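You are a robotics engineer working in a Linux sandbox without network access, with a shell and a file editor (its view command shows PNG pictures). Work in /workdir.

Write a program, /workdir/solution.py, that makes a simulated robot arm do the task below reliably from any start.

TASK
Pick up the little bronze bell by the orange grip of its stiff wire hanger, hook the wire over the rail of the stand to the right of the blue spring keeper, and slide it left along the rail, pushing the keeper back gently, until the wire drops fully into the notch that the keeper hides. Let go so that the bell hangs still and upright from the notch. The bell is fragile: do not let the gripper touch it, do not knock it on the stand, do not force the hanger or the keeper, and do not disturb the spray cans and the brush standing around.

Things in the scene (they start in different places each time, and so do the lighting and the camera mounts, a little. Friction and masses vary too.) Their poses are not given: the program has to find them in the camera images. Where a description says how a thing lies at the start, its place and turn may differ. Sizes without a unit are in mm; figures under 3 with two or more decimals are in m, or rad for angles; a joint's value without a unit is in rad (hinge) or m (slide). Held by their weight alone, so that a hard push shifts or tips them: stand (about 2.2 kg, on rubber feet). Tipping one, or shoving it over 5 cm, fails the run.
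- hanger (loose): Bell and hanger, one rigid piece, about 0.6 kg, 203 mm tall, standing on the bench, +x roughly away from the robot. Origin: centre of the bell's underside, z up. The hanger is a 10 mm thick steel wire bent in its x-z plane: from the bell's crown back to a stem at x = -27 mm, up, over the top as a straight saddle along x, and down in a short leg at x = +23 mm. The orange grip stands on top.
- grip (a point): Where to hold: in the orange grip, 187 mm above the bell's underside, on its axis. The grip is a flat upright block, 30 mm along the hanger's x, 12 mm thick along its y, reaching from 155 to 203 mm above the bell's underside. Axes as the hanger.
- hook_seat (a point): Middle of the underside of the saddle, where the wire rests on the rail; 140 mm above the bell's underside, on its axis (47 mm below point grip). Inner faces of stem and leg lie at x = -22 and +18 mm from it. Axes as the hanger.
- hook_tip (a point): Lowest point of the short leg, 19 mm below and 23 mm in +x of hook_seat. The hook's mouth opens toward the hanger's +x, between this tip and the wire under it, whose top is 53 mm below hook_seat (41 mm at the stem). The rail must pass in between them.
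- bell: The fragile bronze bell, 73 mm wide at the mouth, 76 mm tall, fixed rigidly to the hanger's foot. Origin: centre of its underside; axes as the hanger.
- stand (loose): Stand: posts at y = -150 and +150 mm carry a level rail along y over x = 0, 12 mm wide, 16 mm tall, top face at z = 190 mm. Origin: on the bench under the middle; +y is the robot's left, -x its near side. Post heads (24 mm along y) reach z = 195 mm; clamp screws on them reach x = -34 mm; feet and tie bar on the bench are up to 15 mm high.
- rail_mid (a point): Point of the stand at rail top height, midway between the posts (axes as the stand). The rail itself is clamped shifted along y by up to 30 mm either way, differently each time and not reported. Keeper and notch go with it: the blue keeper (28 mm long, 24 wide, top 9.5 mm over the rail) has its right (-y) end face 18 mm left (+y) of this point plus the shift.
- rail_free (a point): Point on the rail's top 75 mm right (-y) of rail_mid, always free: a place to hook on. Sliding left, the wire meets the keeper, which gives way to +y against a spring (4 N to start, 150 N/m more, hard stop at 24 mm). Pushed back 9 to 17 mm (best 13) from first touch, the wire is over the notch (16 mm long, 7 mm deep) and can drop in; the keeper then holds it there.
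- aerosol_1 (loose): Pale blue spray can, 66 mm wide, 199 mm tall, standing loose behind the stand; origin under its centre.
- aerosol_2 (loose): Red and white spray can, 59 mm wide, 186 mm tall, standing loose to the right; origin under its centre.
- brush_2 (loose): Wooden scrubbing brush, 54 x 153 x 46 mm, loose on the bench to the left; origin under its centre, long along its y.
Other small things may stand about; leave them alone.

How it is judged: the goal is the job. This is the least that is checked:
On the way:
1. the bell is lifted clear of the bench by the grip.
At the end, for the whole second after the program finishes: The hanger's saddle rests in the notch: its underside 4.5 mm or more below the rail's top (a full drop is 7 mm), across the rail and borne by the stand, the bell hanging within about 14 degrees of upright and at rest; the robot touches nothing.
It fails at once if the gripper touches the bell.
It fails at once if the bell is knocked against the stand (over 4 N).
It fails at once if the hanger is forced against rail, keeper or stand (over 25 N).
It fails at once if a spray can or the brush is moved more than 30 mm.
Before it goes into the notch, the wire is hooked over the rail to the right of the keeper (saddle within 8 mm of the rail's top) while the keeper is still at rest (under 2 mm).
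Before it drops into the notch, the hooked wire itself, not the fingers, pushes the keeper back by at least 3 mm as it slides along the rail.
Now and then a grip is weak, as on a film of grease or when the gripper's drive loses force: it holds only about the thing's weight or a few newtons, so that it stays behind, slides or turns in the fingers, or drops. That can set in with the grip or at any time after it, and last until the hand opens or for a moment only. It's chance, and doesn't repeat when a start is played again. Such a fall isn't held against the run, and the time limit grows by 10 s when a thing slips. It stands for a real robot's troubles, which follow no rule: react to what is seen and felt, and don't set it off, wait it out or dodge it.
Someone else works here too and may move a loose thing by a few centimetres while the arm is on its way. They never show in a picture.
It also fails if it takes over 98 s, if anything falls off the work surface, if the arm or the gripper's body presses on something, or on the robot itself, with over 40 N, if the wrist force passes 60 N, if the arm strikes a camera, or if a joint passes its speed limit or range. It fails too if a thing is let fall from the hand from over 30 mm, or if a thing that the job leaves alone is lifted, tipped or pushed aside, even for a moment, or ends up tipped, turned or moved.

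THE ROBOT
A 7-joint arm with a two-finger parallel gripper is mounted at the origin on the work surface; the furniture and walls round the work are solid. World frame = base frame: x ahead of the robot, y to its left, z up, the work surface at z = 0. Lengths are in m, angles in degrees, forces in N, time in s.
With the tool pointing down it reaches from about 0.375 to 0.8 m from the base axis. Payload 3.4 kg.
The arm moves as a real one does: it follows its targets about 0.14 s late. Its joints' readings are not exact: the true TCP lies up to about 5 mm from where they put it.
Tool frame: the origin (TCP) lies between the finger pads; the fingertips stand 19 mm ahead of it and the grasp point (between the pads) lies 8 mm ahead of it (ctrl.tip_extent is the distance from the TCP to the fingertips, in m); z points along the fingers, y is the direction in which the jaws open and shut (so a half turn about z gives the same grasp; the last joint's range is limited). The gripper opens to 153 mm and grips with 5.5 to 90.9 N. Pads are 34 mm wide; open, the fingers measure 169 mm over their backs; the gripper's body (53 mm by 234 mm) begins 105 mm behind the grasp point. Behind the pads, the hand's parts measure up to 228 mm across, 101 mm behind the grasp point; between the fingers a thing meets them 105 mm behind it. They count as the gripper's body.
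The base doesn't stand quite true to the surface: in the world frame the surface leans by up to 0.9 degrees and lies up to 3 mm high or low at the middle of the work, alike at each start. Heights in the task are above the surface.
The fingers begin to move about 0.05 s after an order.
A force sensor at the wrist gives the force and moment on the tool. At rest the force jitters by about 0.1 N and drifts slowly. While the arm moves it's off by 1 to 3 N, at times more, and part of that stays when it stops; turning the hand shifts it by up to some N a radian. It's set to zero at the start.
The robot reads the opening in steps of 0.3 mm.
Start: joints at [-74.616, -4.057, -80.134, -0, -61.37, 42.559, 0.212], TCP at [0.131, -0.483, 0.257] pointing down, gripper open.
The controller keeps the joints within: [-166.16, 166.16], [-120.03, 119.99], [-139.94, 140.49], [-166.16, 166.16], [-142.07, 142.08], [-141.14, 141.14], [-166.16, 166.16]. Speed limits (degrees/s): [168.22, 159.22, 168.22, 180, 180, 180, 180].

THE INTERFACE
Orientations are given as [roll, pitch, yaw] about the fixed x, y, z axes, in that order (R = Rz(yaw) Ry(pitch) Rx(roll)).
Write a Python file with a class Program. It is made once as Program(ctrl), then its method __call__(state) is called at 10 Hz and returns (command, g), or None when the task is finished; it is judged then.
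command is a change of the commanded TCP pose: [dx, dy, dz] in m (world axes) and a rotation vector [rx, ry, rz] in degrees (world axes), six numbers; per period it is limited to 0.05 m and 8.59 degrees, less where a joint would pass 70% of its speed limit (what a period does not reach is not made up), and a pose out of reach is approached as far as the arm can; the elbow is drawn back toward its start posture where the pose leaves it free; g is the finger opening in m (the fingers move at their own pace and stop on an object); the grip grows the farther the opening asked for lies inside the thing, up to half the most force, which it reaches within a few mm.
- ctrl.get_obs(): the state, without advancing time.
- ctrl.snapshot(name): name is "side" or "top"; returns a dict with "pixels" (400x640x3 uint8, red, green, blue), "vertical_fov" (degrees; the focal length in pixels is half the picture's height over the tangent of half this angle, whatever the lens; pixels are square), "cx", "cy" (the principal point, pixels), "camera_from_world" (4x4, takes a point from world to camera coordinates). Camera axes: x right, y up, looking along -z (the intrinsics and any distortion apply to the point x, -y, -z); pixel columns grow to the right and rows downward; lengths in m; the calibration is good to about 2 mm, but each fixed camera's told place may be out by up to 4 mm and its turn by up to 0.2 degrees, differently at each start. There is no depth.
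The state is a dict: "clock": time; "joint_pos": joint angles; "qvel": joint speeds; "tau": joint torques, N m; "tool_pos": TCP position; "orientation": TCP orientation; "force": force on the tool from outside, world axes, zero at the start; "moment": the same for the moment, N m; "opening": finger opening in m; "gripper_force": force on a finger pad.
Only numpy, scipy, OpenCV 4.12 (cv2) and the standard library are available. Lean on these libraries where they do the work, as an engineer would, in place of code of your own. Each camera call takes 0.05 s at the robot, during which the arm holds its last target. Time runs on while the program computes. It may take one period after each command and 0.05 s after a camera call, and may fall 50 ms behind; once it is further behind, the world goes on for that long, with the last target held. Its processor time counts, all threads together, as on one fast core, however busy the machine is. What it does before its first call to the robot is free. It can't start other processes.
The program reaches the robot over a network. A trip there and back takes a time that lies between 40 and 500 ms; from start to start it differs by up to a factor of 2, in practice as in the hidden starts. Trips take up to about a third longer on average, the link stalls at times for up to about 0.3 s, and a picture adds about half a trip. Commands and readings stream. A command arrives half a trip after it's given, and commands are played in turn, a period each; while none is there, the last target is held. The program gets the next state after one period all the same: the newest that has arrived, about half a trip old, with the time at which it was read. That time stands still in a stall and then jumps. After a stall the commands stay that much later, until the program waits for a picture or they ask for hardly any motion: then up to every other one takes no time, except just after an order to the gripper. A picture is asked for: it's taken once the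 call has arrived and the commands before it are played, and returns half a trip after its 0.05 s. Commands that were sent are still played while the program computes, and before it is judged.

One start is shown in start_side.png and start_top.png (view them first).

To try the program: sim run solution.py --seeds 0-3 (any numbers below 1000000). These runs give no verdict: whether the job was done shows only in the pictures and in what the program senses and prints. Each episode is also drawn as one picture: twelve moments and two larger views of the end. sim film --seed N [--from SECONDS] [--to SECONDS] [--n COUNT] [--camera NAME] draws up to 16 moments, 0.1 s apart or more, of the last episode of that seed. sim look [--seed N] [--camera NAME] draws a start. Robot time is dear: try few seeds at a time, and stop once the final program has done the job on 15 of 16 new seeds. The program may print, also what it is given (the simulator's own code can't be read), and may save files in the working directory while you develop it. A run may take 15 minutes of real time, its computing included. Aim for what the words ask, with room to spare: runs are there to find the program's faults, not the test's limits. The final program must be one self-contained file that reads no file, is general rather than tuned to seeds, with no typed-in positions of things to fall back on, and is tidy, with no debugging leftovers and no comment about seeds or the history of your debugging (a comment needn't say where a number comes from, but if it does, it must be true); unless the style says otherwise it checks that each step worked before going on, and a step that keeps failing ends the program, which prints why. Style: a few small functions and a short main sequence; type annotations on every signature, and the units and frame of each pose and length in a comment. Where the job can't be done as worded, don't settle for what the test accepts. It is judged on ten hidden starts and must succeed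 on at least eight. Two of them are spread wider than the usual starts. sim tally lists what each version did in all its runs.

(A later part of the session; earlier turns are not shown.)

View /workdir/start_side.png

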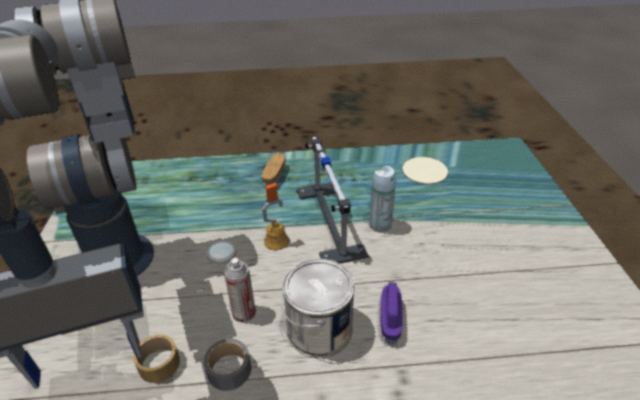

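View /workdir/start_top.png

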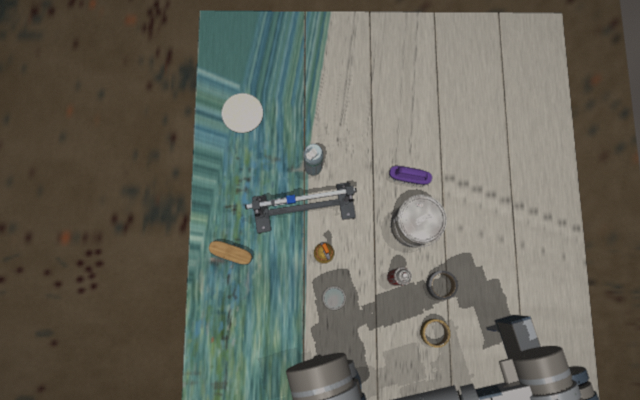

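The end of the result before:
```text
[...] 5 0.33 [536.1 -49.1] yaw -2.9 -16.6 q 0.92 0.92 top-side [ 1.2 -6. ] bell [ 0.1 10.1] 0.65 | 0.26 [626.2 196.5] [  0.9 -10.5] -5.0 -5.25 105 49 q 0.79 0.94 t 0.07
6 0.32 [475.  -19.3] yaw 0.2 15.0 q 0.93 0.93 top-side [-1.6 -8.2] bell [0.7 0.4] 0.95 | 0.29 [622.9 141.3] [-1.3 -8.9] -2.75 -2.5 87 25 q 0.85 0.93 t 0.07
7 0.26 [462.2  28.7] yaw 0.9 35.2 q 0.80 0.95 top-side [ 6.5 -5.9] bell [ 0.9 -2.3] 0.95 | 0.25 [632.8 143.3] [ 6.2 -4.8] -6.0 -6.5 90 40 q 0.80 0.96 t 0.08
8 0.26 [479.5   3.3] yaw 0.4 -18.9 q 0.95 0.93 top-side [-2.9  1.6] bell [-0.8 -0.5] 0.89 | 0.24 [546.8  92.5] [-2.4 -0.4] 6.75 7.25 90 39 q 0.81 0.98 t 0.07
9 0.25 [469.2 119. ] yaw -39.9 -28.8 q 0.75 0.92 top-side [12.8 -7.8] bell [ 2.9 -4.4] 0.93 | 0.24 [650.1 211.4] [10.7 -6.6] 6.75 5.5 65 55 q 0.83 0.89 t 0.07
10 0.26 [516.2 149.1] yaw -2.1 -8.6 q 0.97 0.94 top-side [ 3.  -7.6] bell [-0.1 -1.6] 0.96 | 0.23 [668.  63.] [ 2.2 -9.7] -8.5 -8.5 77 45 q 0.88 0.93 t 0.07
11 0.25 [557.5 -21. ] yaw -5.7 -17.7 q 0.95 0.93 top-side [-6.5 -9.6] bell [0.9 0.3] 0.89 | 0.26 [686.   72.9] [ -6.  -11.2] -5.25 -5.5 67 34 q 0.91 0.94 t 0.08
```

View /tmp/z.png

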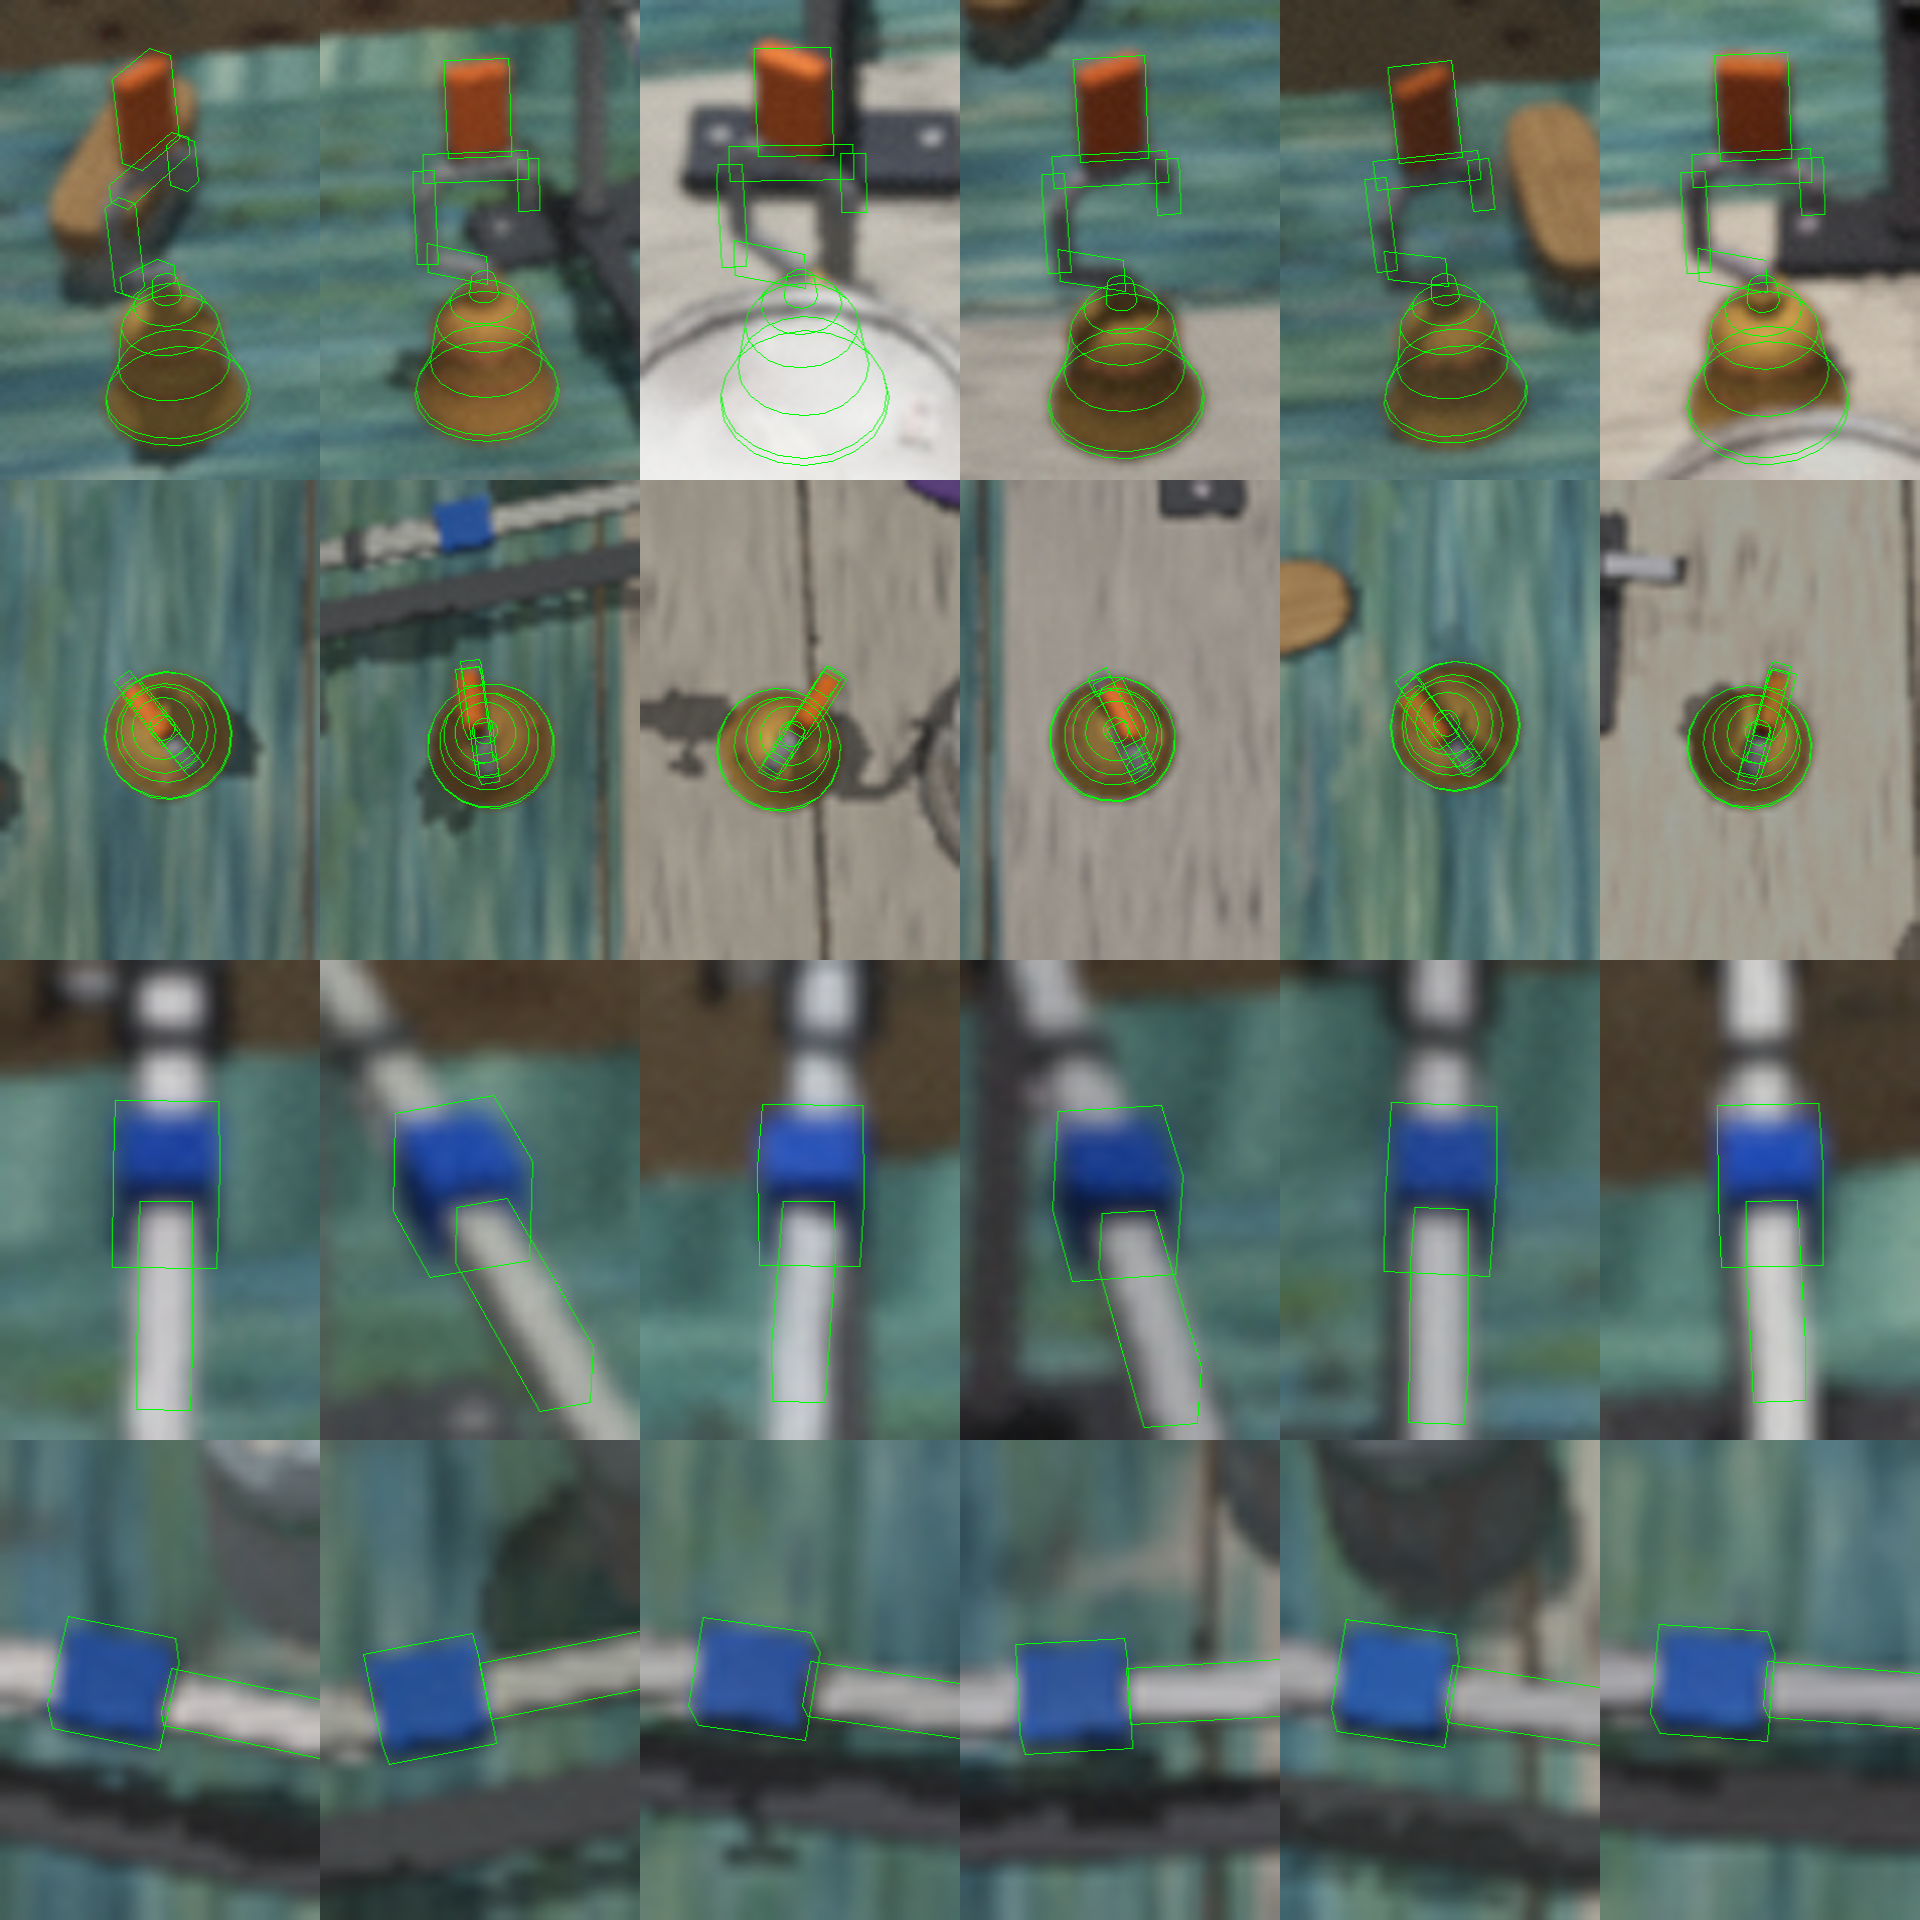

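```bash
cd /workdir; cat > dev/exp_body.py <<'E'

import pickle,time
class Program:
    def __init__(s,ctrl):
        s.c=ctrl; s.log=[]; s.shots=[]; s.tag=''; s.gen=s.main(); s.st=None
    def __call__(s,st):
        if s.st is None: s.p=np.array(st['tool_pos']); s.R=Rotation.from_euler('xyz',st['orientation'],degrees=True); s.g=0.07; s.yaw=st['orientation'][2]-180
        s.st=st
        out=next(s.gen,None)
        s.log.append(dict(st,cmd=s.p.copy(),tag=s.tag))
        if out is None:
            n=f'/workdir/data/e_{time.time():.2f}.pkl'; pickle.dump((s.log,s.shots),open(n,'wb')); print(n)
        return out
    def snap(s,n):
        d=s.c.snapshot(n); s.shots.append((n,s.tag,d,s.p.copy(),s.yaw)); return View(d)
    def step(s,p,yaw):
        R=Rotation.from_euler('xyz',[180,0,180+yaw],degrees=True)
        c=np.r_[p-s.p,(R*s.R.inv()).as_rotvec(degrees=True)]; s.p=np.array(p);s.R=R;s.yaw=yaw
        return c,s.g
    def move(s,p,yaw=None,v=0.2):
        yaw=s.yaw if yaw is None else yaw
        p0,y0=s.p.copy(),s.yaw
        n=int(max(np.linalg.norm(p-p0)/v*15,abs(yaw-y0)/4,4))
        for i in range(1,n+1):
            u=i/n;u=u*u*(3-2*u); yield s.step(p0+(p-p0)*u,y0+(yaw-y0)*u)
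    def hold(s,n):
        for i in range(n): yield s.step(s.p,s.yaw)
    def main(s):
        S,T=s.snap('side'),s.snap('top')
        p,val=peak(S,'red',(300,-250),(800,350),180); p[2]=0
        pt,yt,qt=fit(T,[GRIP,WIRE,BELL],['red','gold'],p,0);pt,yt,qt=fit(T,[GRIP,WIRE,BELL],['red','gold'],pt,yt)
        ps,_,qs=fit(S,[GRIP],['red'],p,yt,False)
        k,kv=peak(S,'blue',(300,-250),(800,350),190)
        ky,_=rail_yaw([S],k-[0,.012,0]); k=place(np.array([0,-.010,0]),k,ky)
        ks,_,kq=fit(S,[RAIL,KEEPER],['blue'],k,ky,False); ky,sc=rail_yaw([S],ks)
        kt,_,ktq=fit(T,[RAIL,KEEPER],['blue'],ks,ky,False)
        print(pt,ps,yt,kt,ks,ky)
        h=np.array([(pt[0]+ps[0])/2,pt[1],0]); k=np.array([(kt[0]+ks[0])/2,kt[1],.19])
        s.tag='go'
        yield from s.move(np.array([.38,-.25,.30]),-35,.3)
        yield from s.move(h+[0,0,.275],yt,.3); yield from s.hold(8)
        s.tag='hover';S=s.snap('side');s.snap('top')
        ps2,_,qs=fit(S,[GRIP],['red'],ps,yt,False); print('moved',ps2-ps,qs)
        if np.linalg.norm(ps2-ps)>.005 or qs<.7: return
        yield from s.move(h+[0,0,.193],v=.1); yield from s.hold(8)
        s.tag='close'; s.g=0; yield from s.hold(18); s.snap('side')
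        s.tag='lift'; yield from s.move(h+[0,0,.193+.078],v=.1); yield from s.hold(10); s.snap('side')
        s.tag='carry'
        at=lambda x,y,z: place(np.array([x,y,z]),k,ky)+[0,0,.053]
        yield from s.move(at(-.08,-.055,.028),ky,.15); yield from s.hold(10)
        s.tag='stage'; S=s.snap('side');s.snap('top')
        ks2,_,kq=fit(S,[RAIL,KEEPER],['blue'],ks,ky,False); print('stand moved',ks2-ks,kq)
        if np.linalg.norm(ks2-ks)>.005 or kq<.6: return
        s.tag='in'; yield from s.move(at(0,-.055,.028),v=.05); yield from s.hold(8); s.snap('side');s.snap('top')
        s.tag='down'; yield from s.move(at(0,-.055,.007),v=.03); yield from s.hold(10)
        f0=np.array(s.st['force'])
        for i in range(80):
            if s.st['force'][2]-f0[2]>3.5: break
            yield s.step(s.p-[0,0,.0002],s.yaw)
        s.tag='touch'; yield from s.hold(12); s.snap('side'); print('touch',s.p-at(0,-.055,0))
        s.tag='up'
        for i in range(12): yield s.step(s.p+[0,0,.00025],s.yaw)
        yield from s.hold(8)
        s.tag='slide'; u=place(np.array([0,1.,0]),0,ky)
        for i in range(38): yield s.step(s.p+u*.001,s.yaw)
        s.tag='slow'; f0=np.array(s.st['force'])
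        for i in range(64):
            yield s.step(s.p+u*.0004,s.yaw)
            if (f0-s.st['force'])@u>10: break
        s.tag='pushed'; yield from s.hold(10); s.snap('side');s.snap('top')
        s.tag='drop'; f0=np.array(s.st['force'])
        for i in range(60):
            if s.st['force'][2]-f0[2]>6: break
            yield s.step(s.p-[0,0,.00025],s.yaw)
        yield from s.hold(10); s.snap('side')
        s.tag='open'; s.g=.05; yield from s.hold(15)
        yield from s.move(s.p+[0,0,.08],v=.1); yield from s.hold(5); s.snap('side');s.snap('top')
        yield from s.move(np.array([.4,-.2,.34]),v=.25); yield from s.hold(5); s.snap('side');s.snap('top')
E
(sed '/^if __name__/,$d' dev/vis.py; cat dev/exp_body.py) > dev/exp.py; sim run dev/exp.py --seeds 3; ls pics
```

```text
seed 3: ran (7.52 s)
  peaks (forces smoothed over 0.04 s; joint_speed as a share of its limit): {'wrist_N': 1.16, 'joint_speed': 0.23}; upsets: ['hanger was moved 25 mm at 3.9 s']
  printed:
    [0.47244971 0.01520989 0.        ] [0.47481251 0.01835249 0.        ] 24.855622872270757 [0.6634979  0.10889765 0.19      ] [0.66549883 0.11222632 0.19      ] 1.25
    moved [-0.01195279  0.02082059  0.        ] 0.8596260264643648
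    /workdir/data/e_1799223120.86.pkl
seed 3 drawn, picture: /workdir/pics/film_13_3.png
1 run
film_13_3.png
look_1.png
look_2.png
```

```bash
cd /workdir; python3 - <<'E'
s=open('dev/exp_body.py').read()
s=s.replace("if np.linalg.norm(ps2-ps)>.005 or qs<.7: return","if qs<.7: return\n        h=h+ps2-ps; yield from s.move(h+[0,0,.275])")
open('dev/exp_body.py','w').write(s)
E
(sed '/^if __name__/,$d' dev/vis.py; cat dev/exp_body.py) > dev/exp.py; sim run dev/exp.py --seeds 6-7
cat > dev/plot.py <<'E'
import pickle,sys,cv2,numpy as np
log,shots=pickle.load(open(sys.argv[1],'rb'))
def chart(series,names,H=220,W=1900):
    t=np.arange(len(log)); im=np.full((H,W,3),255,np.uint8)
    a=np.array(series,float); lo,hi=a.min(),a.max()+1e-6
    X=lambda i:int(60+i*(W-70)/len(log)); Y=lambda v:int(H-10-(v-lo)/(hi-lo)*(H-25))
    for v in np.linspace(lo,hi,6):
        cv2.line(im,(60,Y(v)),(W,Y(v)),(220,)*3); cv2.putText(im,f'{v:.2f}',(0,Y(v)+4),0,.42,(0,0,0))
    for i in t:
        if i==0 or log[i]['tag']!=log[i-1]['tag']:
            cv2.line(im,(X(i),0),(X(i),H),(180,)*3); cv2.putText(im,log[i]['tag'][:9],(X(i),12),0,.4,(0,0,0))
    for s,c in zip(a,((0,0,255),(0,160,0),(255,0,0))):
        cv2.polylines(im,[np.array([(X(i),Y(s[i])) for i in t])],False,c,1,cv2.LINE_AA)
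    cv2.putText(im,names,(70,H-14),0,.5,(0,0,0)); return im
g=lambda k:np.array([l[k] for l in log])
cv2.imwrite('/tmp/p.png',cv2.vconcat([chart(g('force').T,'F',420),chart(g('moment').T,'M',300),chart(np.clip((g('cmd')-g('tool_pos')).T*1e3,-4,4),'cmd-pos',300),chart([g('gripper_force'),g('opening')*1e3],'grip')]))
ims=[]
for n,tag,d,*_ in shots[:20]:
    c=d['pixels'][40:300,200:440] if n=='side' else d['pixels'][90:350,180:420]
    im=cv2.resize(c[...,::-1],None,fx=1.6,fy=1.6,interpolation=cv2.INTER_CUBIC); cv2.putText(im,tag,(5,20),0,.6,(0,255,255),2); ims.append(im)
while len(ims)%5: ims.append(ims[0]*0)
cv2.imwrite('/tmp/s.png',cv2.vconcat([cv2.hconcat(ims[i:i+5]) for i in range(0,len(ims),5)]))
E
```

```text
seed 6: ran (58.31 s)
  peaks (forces smoothed over 0.04 s; joint_speed as a share of its limit): {'wrist_N': 10.22, 'joint_speed': 0.23}
  printed:
    [ 0.47345907 -0.02748341  0.        ] [ 0.47513484 -0.01921706  0.        ] 14.99043148618435 [0.62151279 0.13242464 0.19      ] [0.62293036 0.14126099 0.19      ] -3.0
    moved [-2.82079012e-05  5.33126529e-04  0.00000000e+00] 0.8977910297716112
    stand moved [ 1.05735864e-06 -4.85677674e-06  0.00000000e+00] 0.8487950191120858
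    touch [ 0.      0.     -0.0024]
    /workdir/data/e_1799223176.58.pkl
seed 7: ran (56.01 s)
  peaks (forces smoothed over 0.04 s; joint_speed as a share of its limit): {'wrist_N': 8.89, 'joint_speed': 0.35}
  printed:
    [0.46877908 0.02282921 0.        ] [0.46257982 0.02848828 0.        ] 35.22875352906653 [0.63897465 0.13853024 0.19      ] [0.6327447  0.14308695 0.19      ] -6.0
    moved [ 0.00056291 -0.00178273  0.        ] 0.7468393625944271
    stand moved [0.00016453 0.00056151 0.        ] 0.8057715018446111
    touch [ 0.      0.     -0.0016]
    /workdir/data/e_1799223181.05.pkl
seed 6 drawn, picture: /workdir/pics/film_15_6.png
seed 7 drawn, picture: /workdir/pics/film_15_7.png
2 run
```

```bash
cd /workdir; python3 dev/plot.py data/e_1799223181.05.pkl; cp /tmp/p.png /tmp/p2.png; python3 dev/plot.py data/e_1799223176.58.pkl
```

View /tmp/p.png

View /tmp/p2.png

View /tmp/s.png

View /workdir/pics/film_15_6.png

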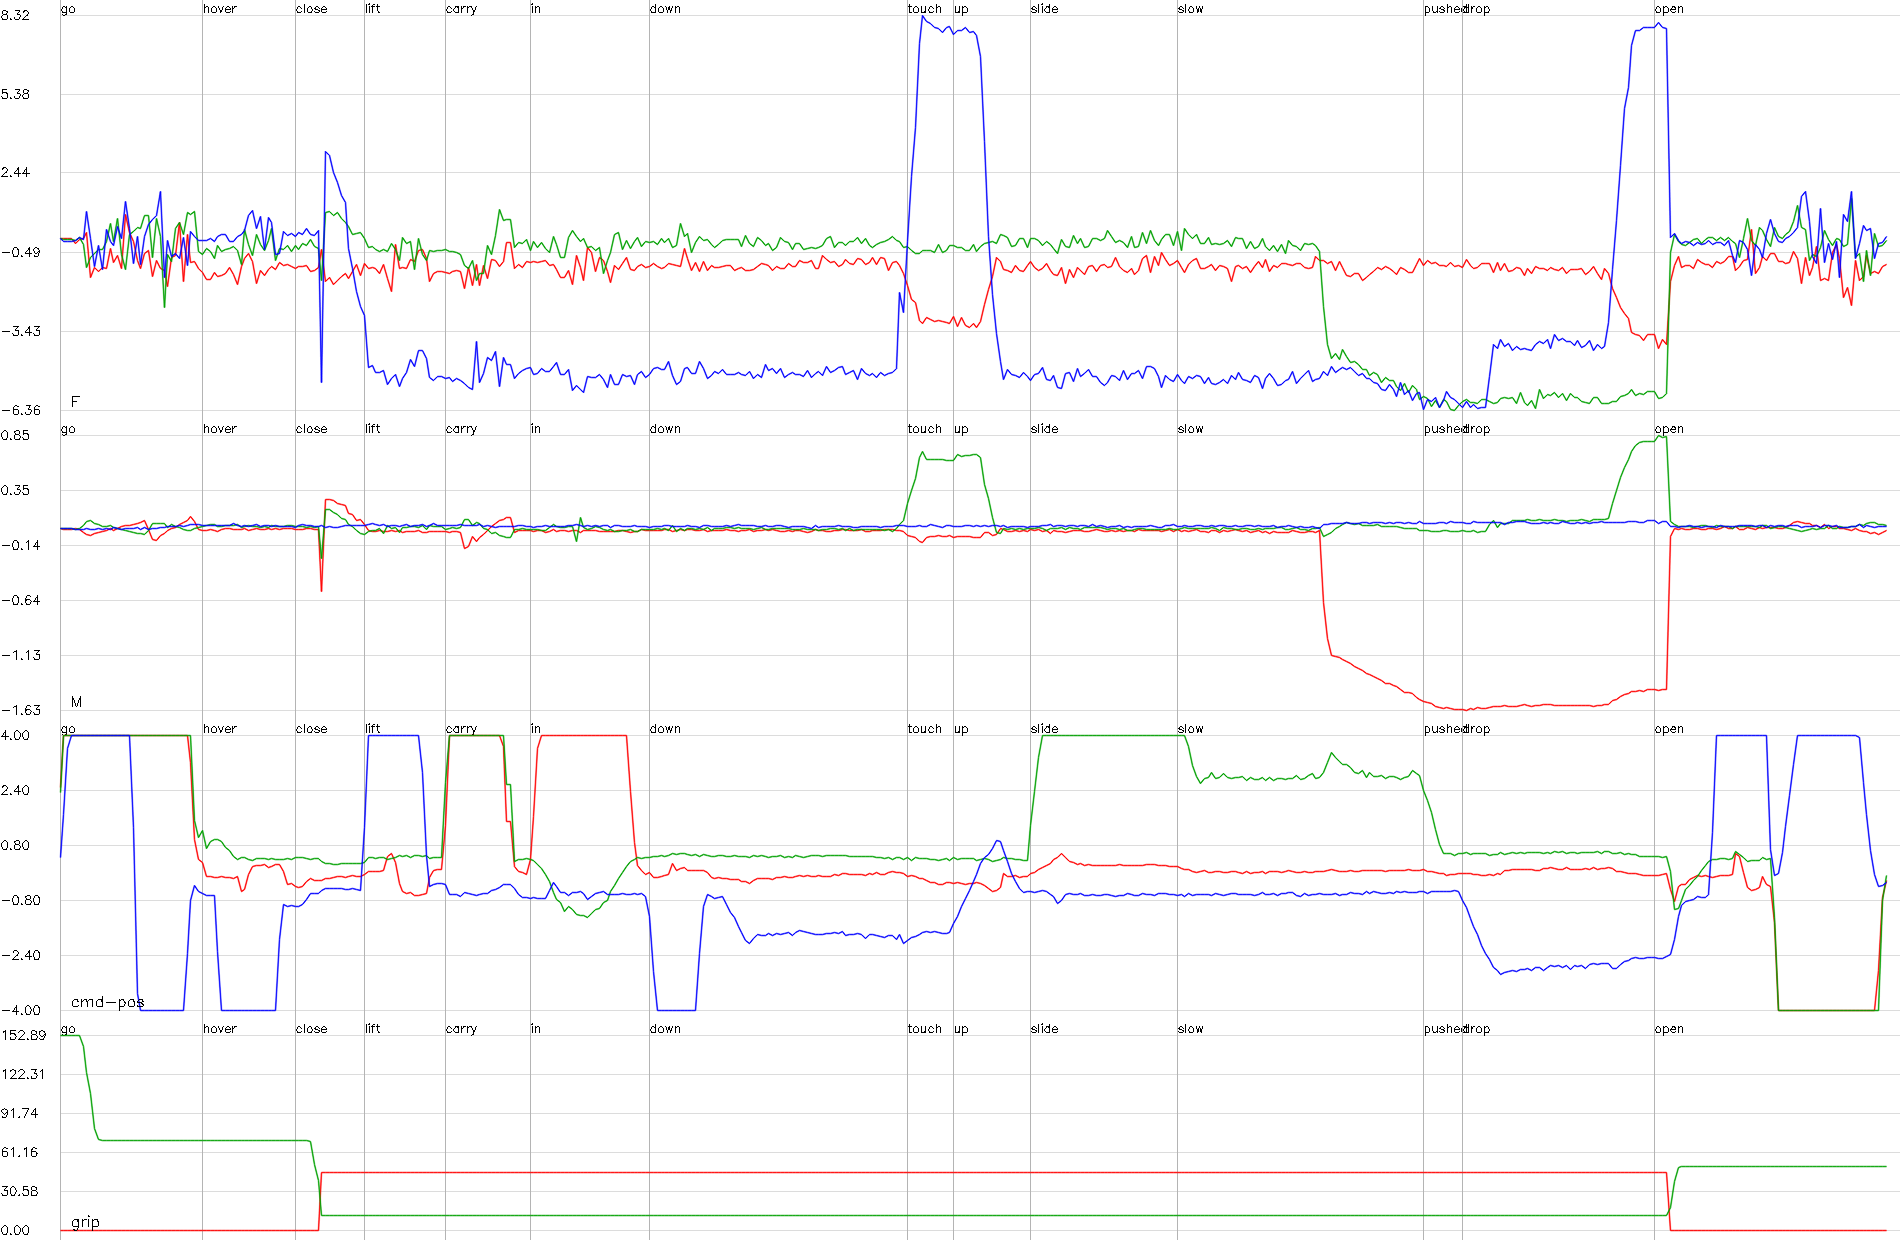

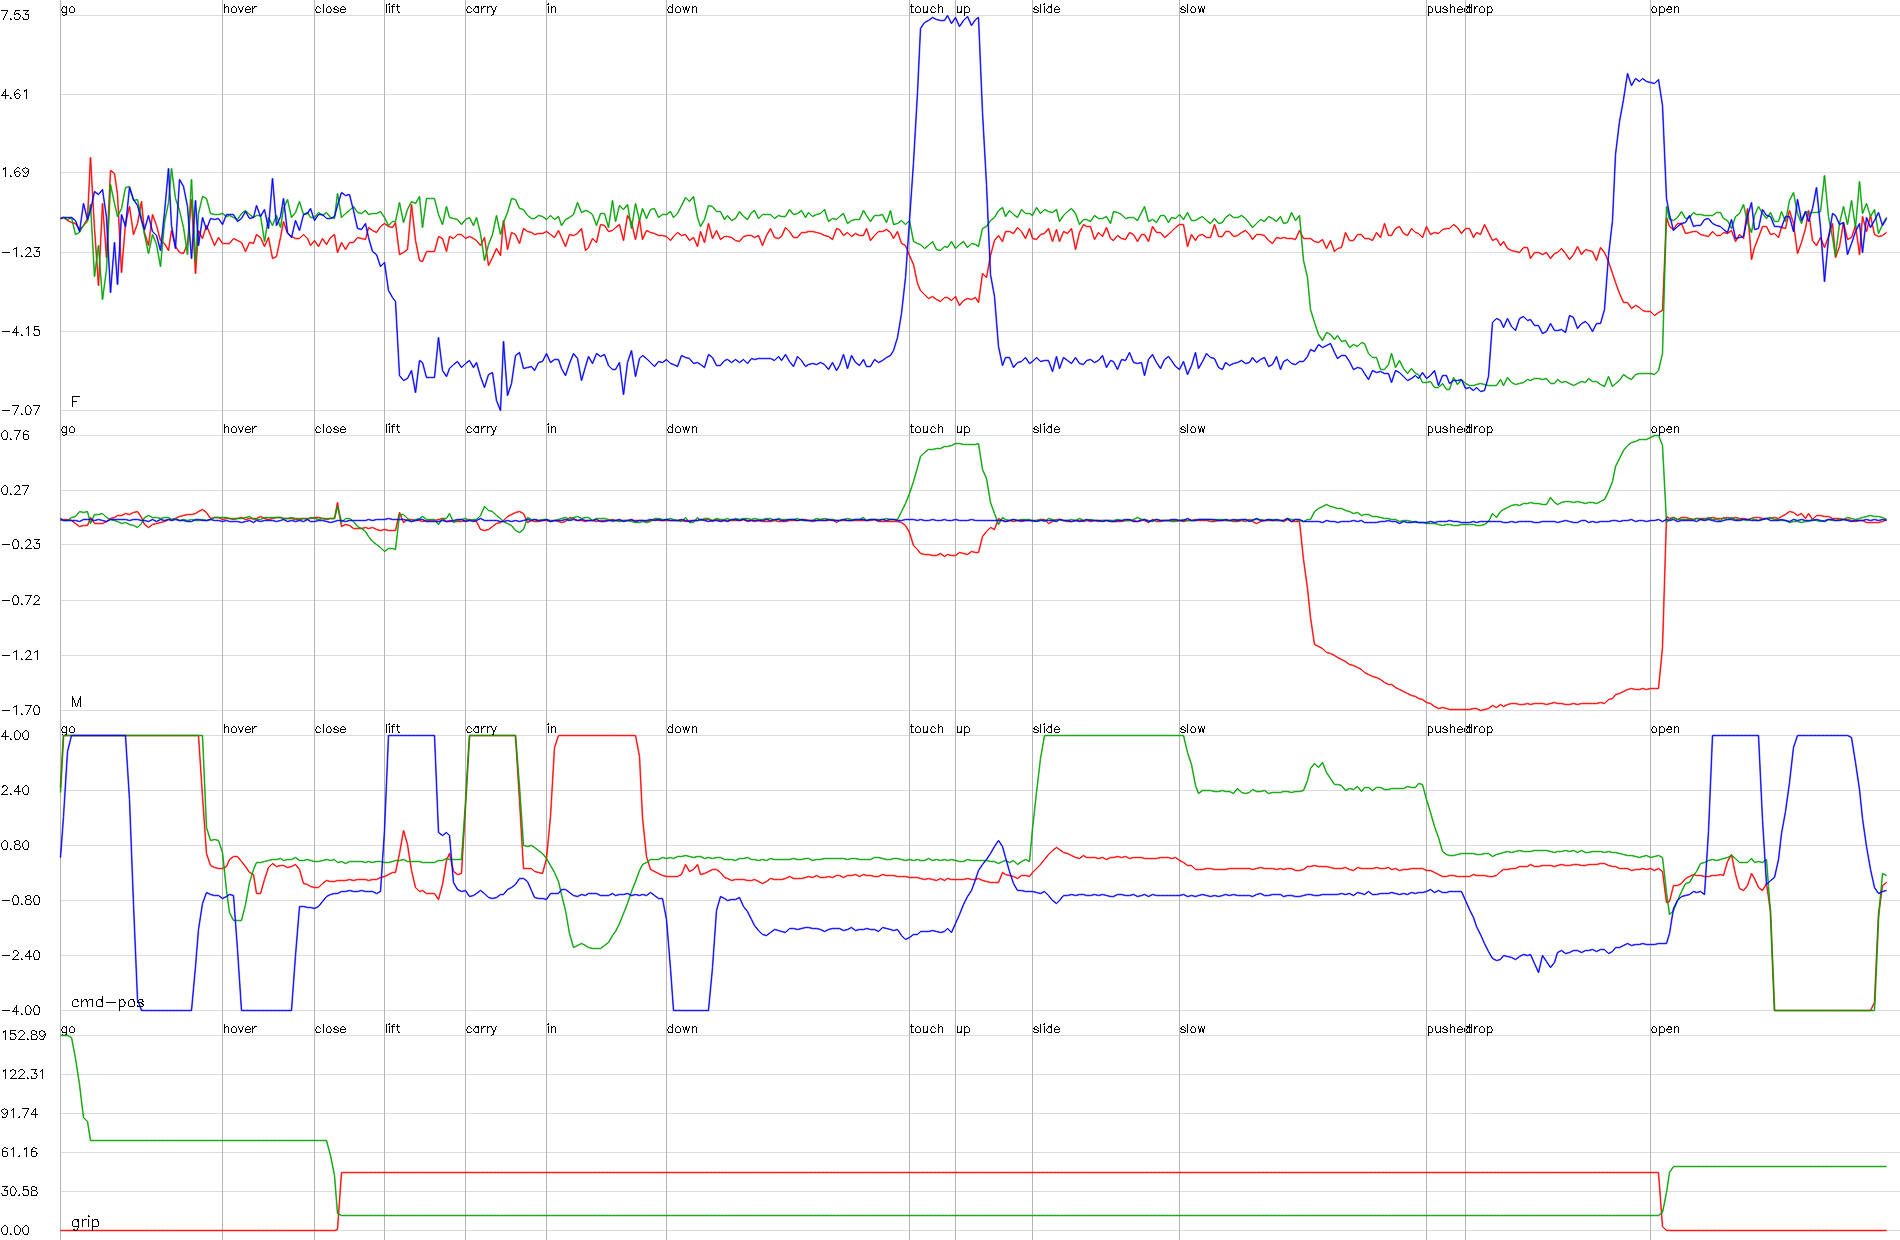

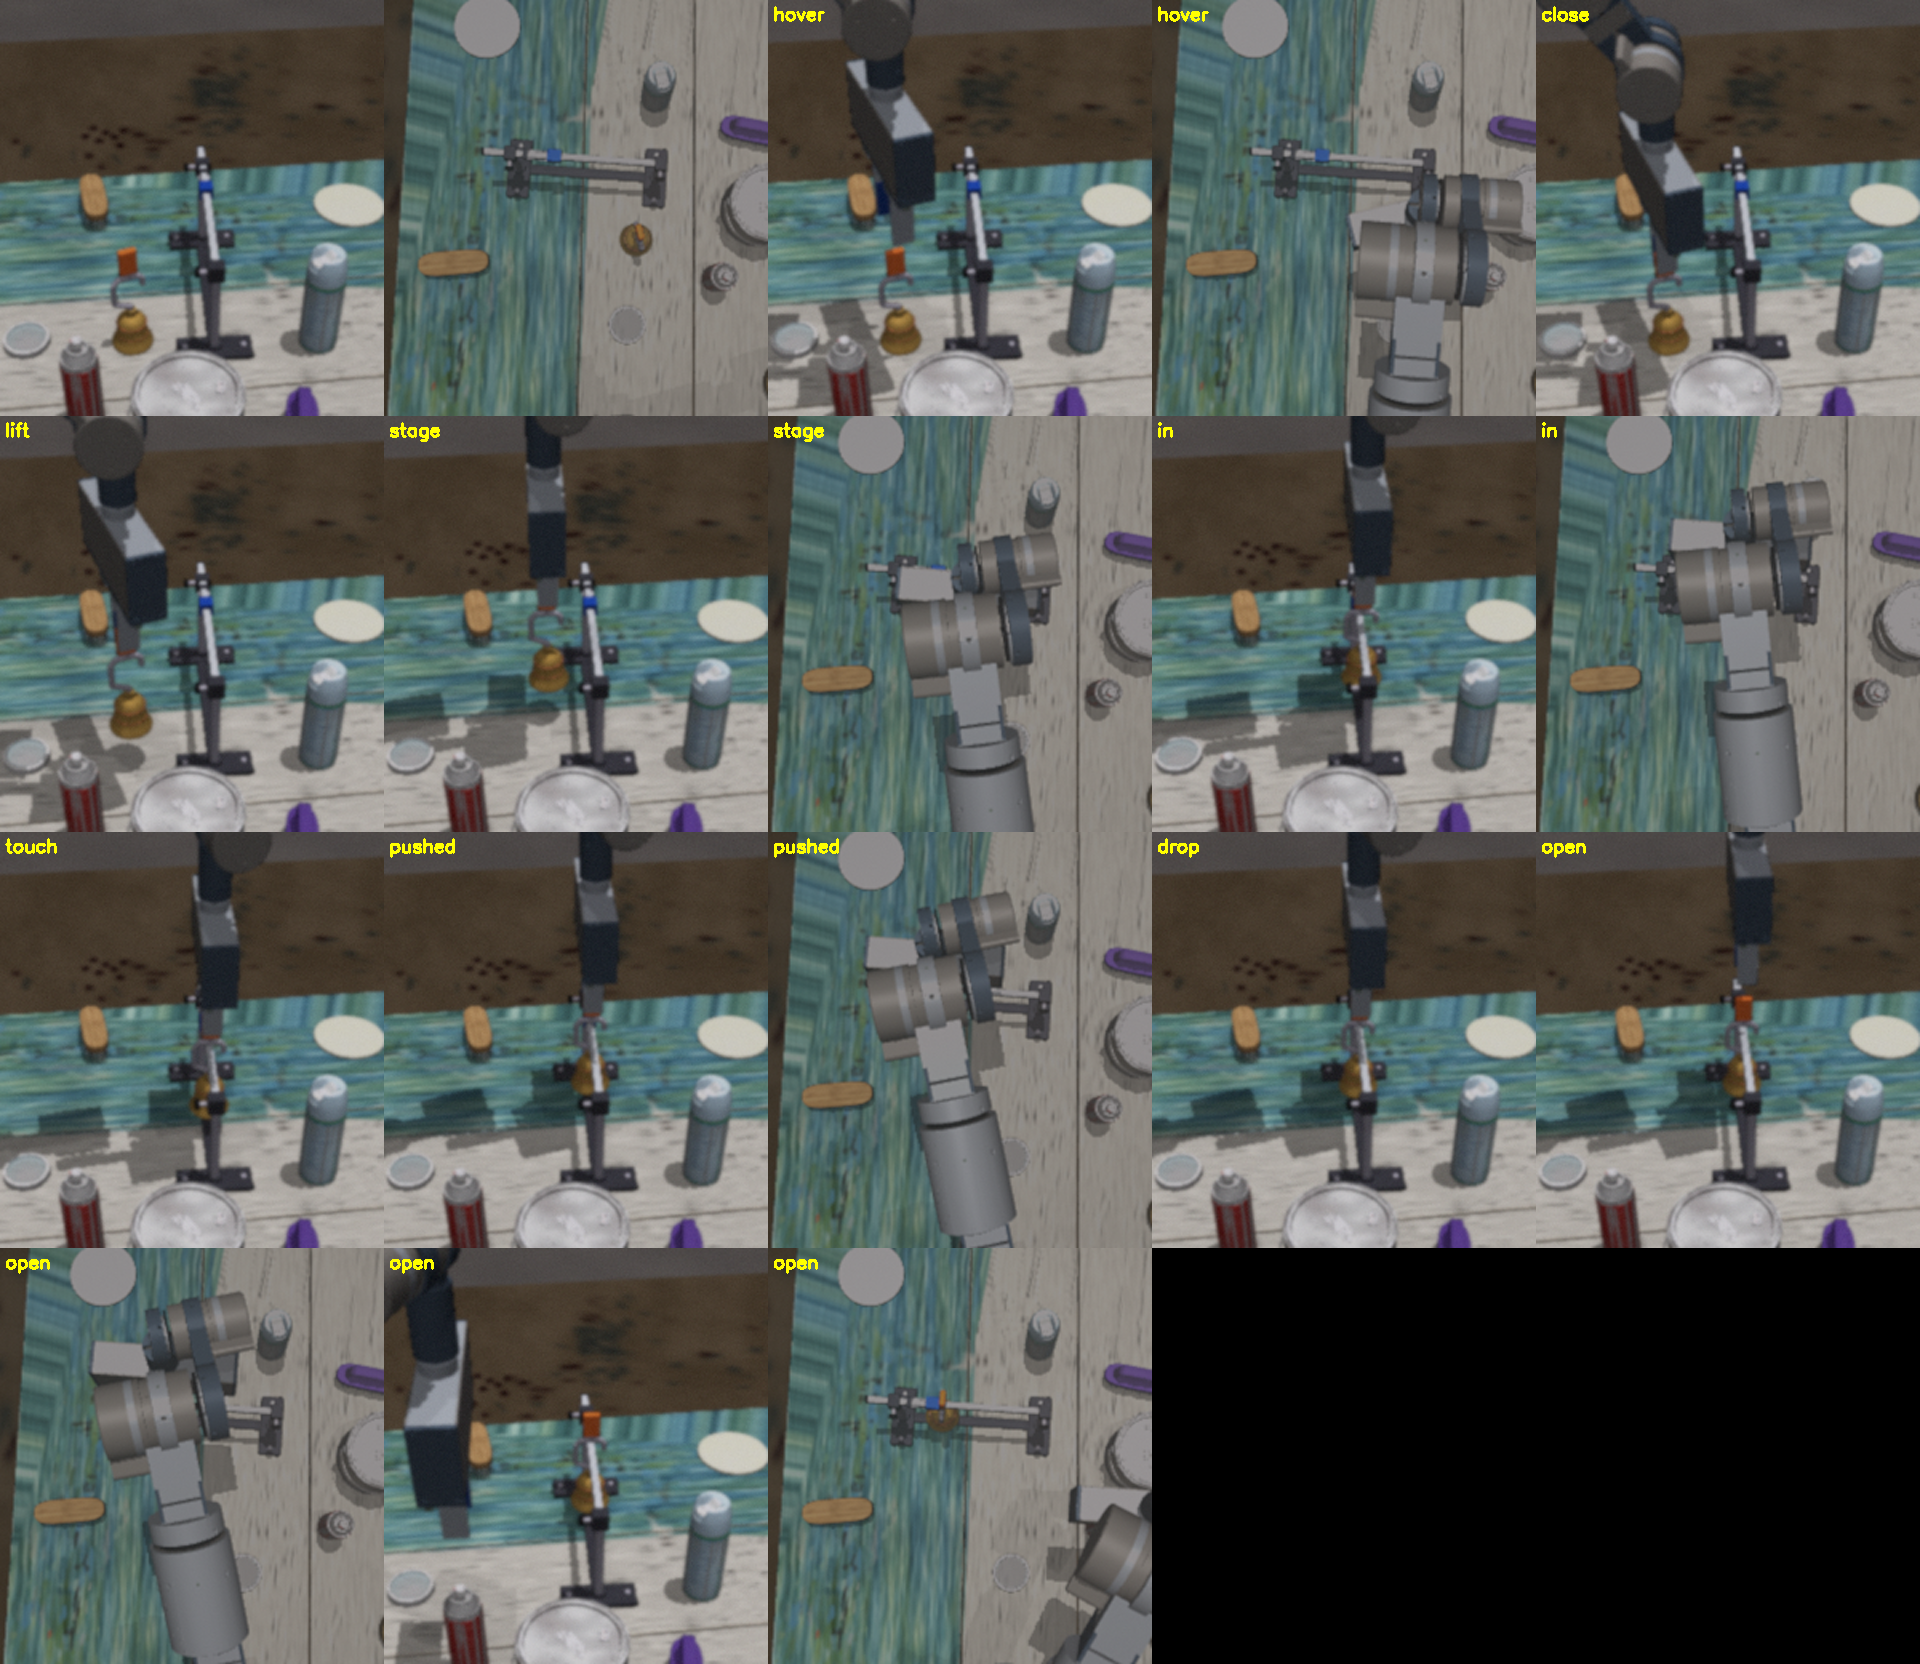

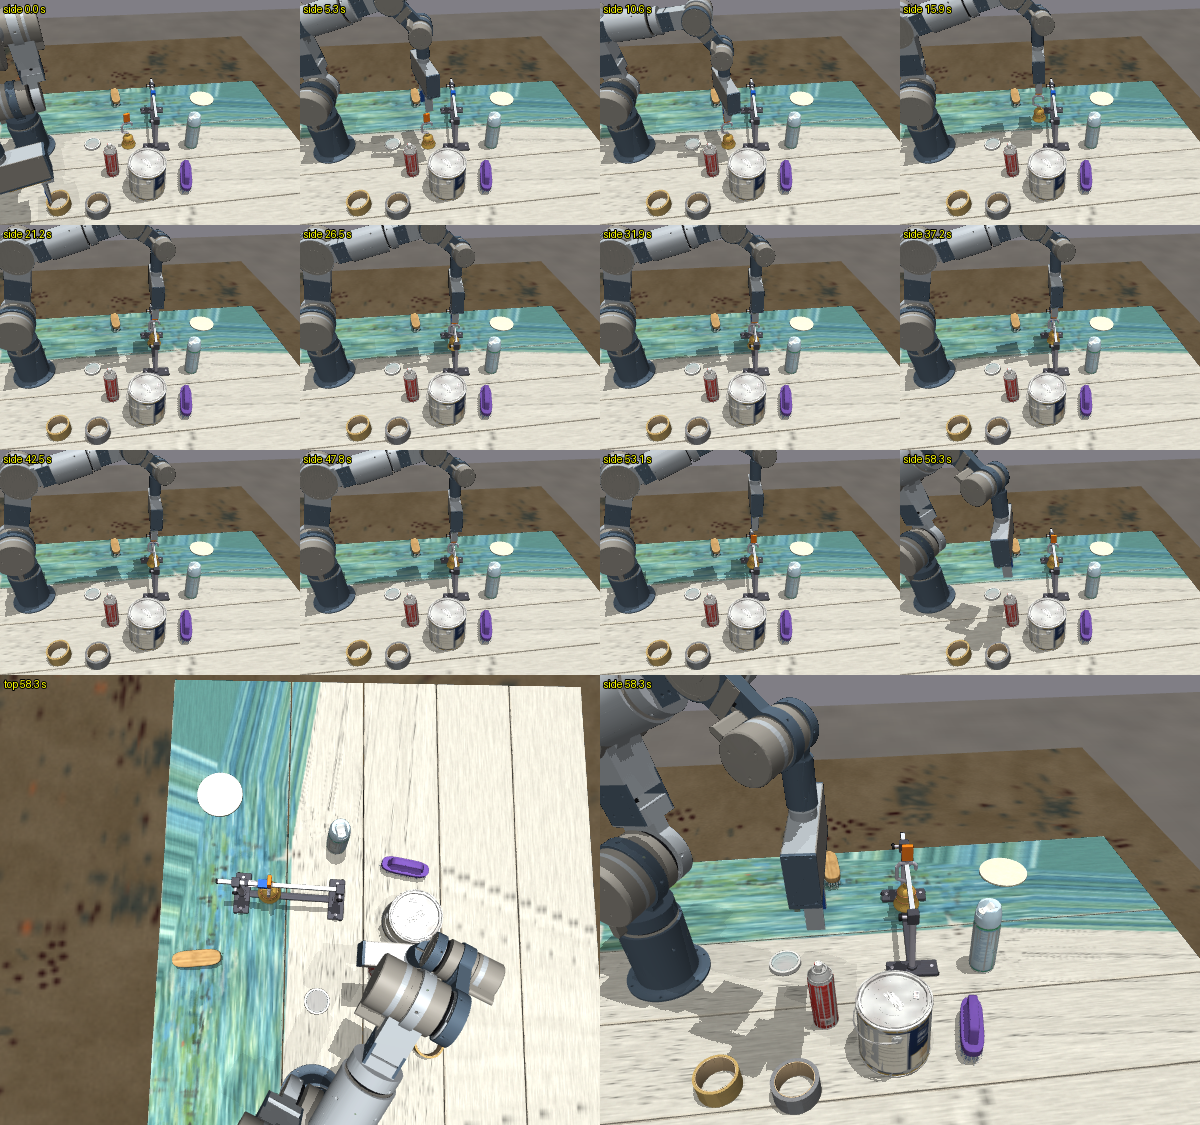

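```bash
cd /workdir; python3 - <<'E'
import pickle,numpy as np
np.set_printoptions(precision=2,suppress=True,linewidth=150)
for f in ('data/e_1799223176.58.pkl',):
    log,shots=pickle.load(open(f,'rb'))
    tags=[l['tag'] for l in log]
    for a,b in ((tags.index('touch')-5,tags.index('up')+16),(tags.index('slow')+35,tags.index('slow')+44),(tags.index('open')-16,tags.index('open')+6)):
        for l in log[a:b]: print(l['tag'],f"{l['clock']:.2f}",l['cmd']*1e3,l['tool_pos']*1e3,l['force'],round(l['opening']*1e3,1))
        print()
    print(log[200]['joint_pos'],log[200]['orientation'])
E
```

```text
down 26.68 [619.34  77.5  241.4 ] [619.35  77.07 243.24] [-1.19 -0.03 -5.02] 11.7
down 26.77 [619.34  77.5  241.2 ] [619.33  77.12 243.04] [-0.89  0.1  -4.95] 11.7
down 26.82 [619.34  77.5  241.  ] [619.36  77.07 242.95] [-0.85 -0.08 -4.81] 11.7
down 26.98 [619.34  77.5  240.8 ] [619.35  77.07 242.61] [-1.   -0.11 -2.  ] 11.7
down 27.03 [619.34  77.5  240.6 ] [619.38  77.11 242.66] [-1.29 -0.32 -2.73] 11.7
touch 27.16 [619.34  77.5  240.6 ] [619.47  77.07 242.59] [-1.74 -0.3  -0.09] 11.7
touch 27.26 [619.34  77.5  240.6 ] [619.43  77.14 242.5 ] [-2.25 -0.44  2.31] 11.7
touch 27.33 [619.34  77.5  240.6 ] [619.47  77.07 242.45] [-2.36 -0.55  4.14] 11.7
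touch 27.46 [619.34  77.5  240.6 ] [619.53  77.11 242.42] [-3.05 -0.54  7.24] 11.7
touch 27.57 [619.34  77.5  240.6 ] [619.51  77.09 242.35] [-3.14 -0.42  8.32] 11.7
touch 27.67 [619.34  77.5  240.6 ] [619.58  77.09 242.32] [-2.93 -0.43  8.08] 11.7
touch 27.77 [619.34  77.5  240.6 ] [619.65  77.12 242.36] [-2.98 -0.44  7.98] 11.7
touch 27.88 [619.34  77.5  240.6 ] [619.63  77.12 242.32] [-3.08 -0.5   7.85] 11.7
touch 27.97 [619.34  77.5  240.6 ] [619.68  77.14 242.36] [-3.04 -0.22  7.8 ] 11.7
touch 28.07 [619.34  77.5  240.6 ] [619.68  77.11 242.37] [-3.06 -0.52  7.66] 11.7
touch 28.16 [619.34  77.5  240.6 ] [619.65  77.09 242.36] [-3.11 -0.43  7.85] 11.7
touch 28.27 [619.34  77.5  240.6 ] [619.65  77.14 242.34] [-3.16 -0.24  7.87] 11.7
up 28.34 [619.34  77.5  240.85] [619.66  77.07 242.34] [-2.88 -0.24  7.6 ] 11.7
up 28.98 [619.34  77.5  241.1 ] [619.63  77.12 242.38] [-3.25 -0.31  7.74] 11.7
up 29.06 [619.34  77.5  241.35] [619.67  77.1  242.35] [-2.94 -0.31  7.75] 11.7
up 29.19 [619.34  77.5  241.6 ] [619.68  77.1  242.36] [-3.22 -0.45  7.83] 11.7
up 29.27 [619.34  77.5  241.85] [619.66  77.1  242.37] [-3.31 -0.44  7.65] 11.7
up 29.39 [619.34  77.5  242.1 ] [619.66  77.09 242.38] [-3.16 -0.22  7.69] 11.7
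up 29.49 [619.34  77.5  242.35] [619.65  77.14 242.4 ] [-3.28 -0.46  7.54] 11.7
up 29.58 [619.34  77.5  242.6 ] [619.68  77.11 242.34] [-3.08 -0.29  6.78] 11.7
up 29.68 [619.34  77.5  242.85] [619.72  77.11 242.4 ] [-2.44 -0.18  3.62] 11.7
up 29.79 [619.34  77.5  243.1 ] [619.82  77.11 242.58] [-1.9  -0.15  0.09] 11.7
up 29.88 [619.34  77.5  243.35] [619.89  77.19 242.65] [-1.4  -0.12 -2.06] 11.7
up 29.98 [619.34  77.5  243.6 ] [619.87  77.16 242.68] [-0.69 -0.16 -3.51] 11.7
up 30.04 [619.34  77.5  243.6 ] [619.78  77.13 242.69] [-0.83  0.17 -4.57] 11.7
up 30.19 [619.34  77.5  243.6 ] [619.38  77.06 242.97] [-1.15  0.13 -5.22] 11.7
up 30.29 [619.34  77.5  243.6 ] [619.45  77.1  243.27] [-1.18  0.04 -4.87] 11.7
up 30.39 [619.34  77.5  243.6 ] [619.45  77.1  243.61] [-1.27 -0.3  -5.03] 11.7

slow 38.14 [622.09 129.83 243.6 ] [622.09 126.95 244.24] [-1.05 -0.17 -5.31] 11.7
slow 38.27 [622.11 130.23 243.6 ] [622.09 127.48 244.23] [-0.67 -0.26 -5.24] 11.7
slow 38.39 [622.13 130.63 243.6 ] [622.09 127.86 244.21] [-0.8  -0.48 -5.19] 11.7
slow 38.49 [622.15 131.03 243.6 ] [622.11 128.11 244.24] [-0.8  -2.52 -4.93] 11.7
slow 38.59 [622.17 131.43 243.6 ] [622.12 128.23 244.25] [-0.92 -3.92 -5.07] 11.7
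slow 38.67 [622.19 131.83 243.6 ] [622.11 128.32 244.24] [-0.84 -4.45 -4.76] 11.7
slow 38.79 [622.21 132.22 243.6 ] [622.15 128.87 244.21] [-1.19 -4.26 -4.95] 11.7
slow 38.89 [622.23 132.62 243.6 ] [622.2  129.4  244.26] [-0.86 -4.47 -4.87] 11.7
slow 38.99 [622.25 133.02 243.6 ] [622.21 129.87 244.25] [-1.09 -4.1  -4.77] 11.7

drop 46.55 [622.67 141.01 234.85] [622.54 140.43 237.49] [-1.03 -5.91 -4.17] 11.7
drop 46.64 [622.67 141.01 234.6 ] [622.58 140.41 237.26] [-1.27 -5.88 -3.94] 11.7
drop 46.75 [622.67 141.01 234.35] [622.55 140.47 237.  ] [-1.52 -6.14 -4.1 ] 11.7
drop 46.83 [622.67 141.01 234.1 ] [622.54 140.41 236.76] [-1.09 -6.13 -4.  ] 11.7
drop 46.95 [622.67 141.01 233.85] [622.54 140.4  236.49] [-1.31 -6.12 -3.1 ] 11.7
drop 47.03 [622.67 141.01 233.6 ] [622.56 140.46 236.38] [-1.83 -6.04 -1.12] 11.7
drop 47.15 [622.67 141.01 233.6 ] [622.64 140.47 236.4 ] [-2.2  -6.05  0.68] 11.7
drop 47.25 [622.67 141.01 233.6 ] [622.64 140.43 236.28] [-2.57 -5.85  2.72] 11.7
drop 47.34 [622.67 141.01 233.6 ] [622.67 140.48 236.2 ] [-2.78 -5.82  4.86] 11.7
drop 47.43 [622.67 141.01 233.6 ] [622.69 140.46 236.15] [-2.95 -5.74  5.61] 11.7
drop 47.54 [622.67 141.01 233.6 ] [622.71 140.49 236.1 ] [-3.5  -5.62  7.19] 11.7
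drop 47.60 [622.67 141.01 233.6 ] [622.69 140.5  236.08] [-3.55 -5.82  7.72] 11.7
drop 47.73 [622.67 141.01 233.6 ] [622.72 140.55 236.1 ] [-3.61 -5.75  7.72] 11.7
drop 47.85 [622.67 141.01 233.6 ] [622.75 140.55 236.11] [-3.77 -5.81  7.87] 11.7
drop 47.93 [622.67 141.01 233.6 ] [622.75 140.55 236.08] [-3.57 -5.66  7.85] 11.7
drop 47.93 [622.67 141.01 233.6 ] [622.75 140.55 236.08] [-3.57 -5.66  7.85] 11.7
open 47.93 [622.67 141.01 233.6 ] [622.75 140.55 236.08] [-3.57 -5.66  7.85] 11.7
open 48.83 [622.67 141.01 233.6 ] [622.75 140.54 236.09] [-4.09 -5.93  8.03] 11.7
open 48.92 [622.67 141.01 233.6 ] [622.74 140.56 236.09] [-3.73 -5.92  7.86] 11.7
open 49.02 [622.67 141.01 233.6 ] [622.71 140.55 236.04] [-3.92 -5.76  7.8 ] 11.7
open 49.13 [622.67 141.01 233.6 ] [623.17 140.98 235.99] [-1.59 -0.51  0.04] 17.9
open 49.23 [622.67 141.01 233.6 ] [623.52 142.1  235.55] [-1.    0.14  0.21] 37.7

[  7.27  16.42 -61.59  -0.02 -51.06  50.86  10.27] [-179.99    0.08  176.99]
```

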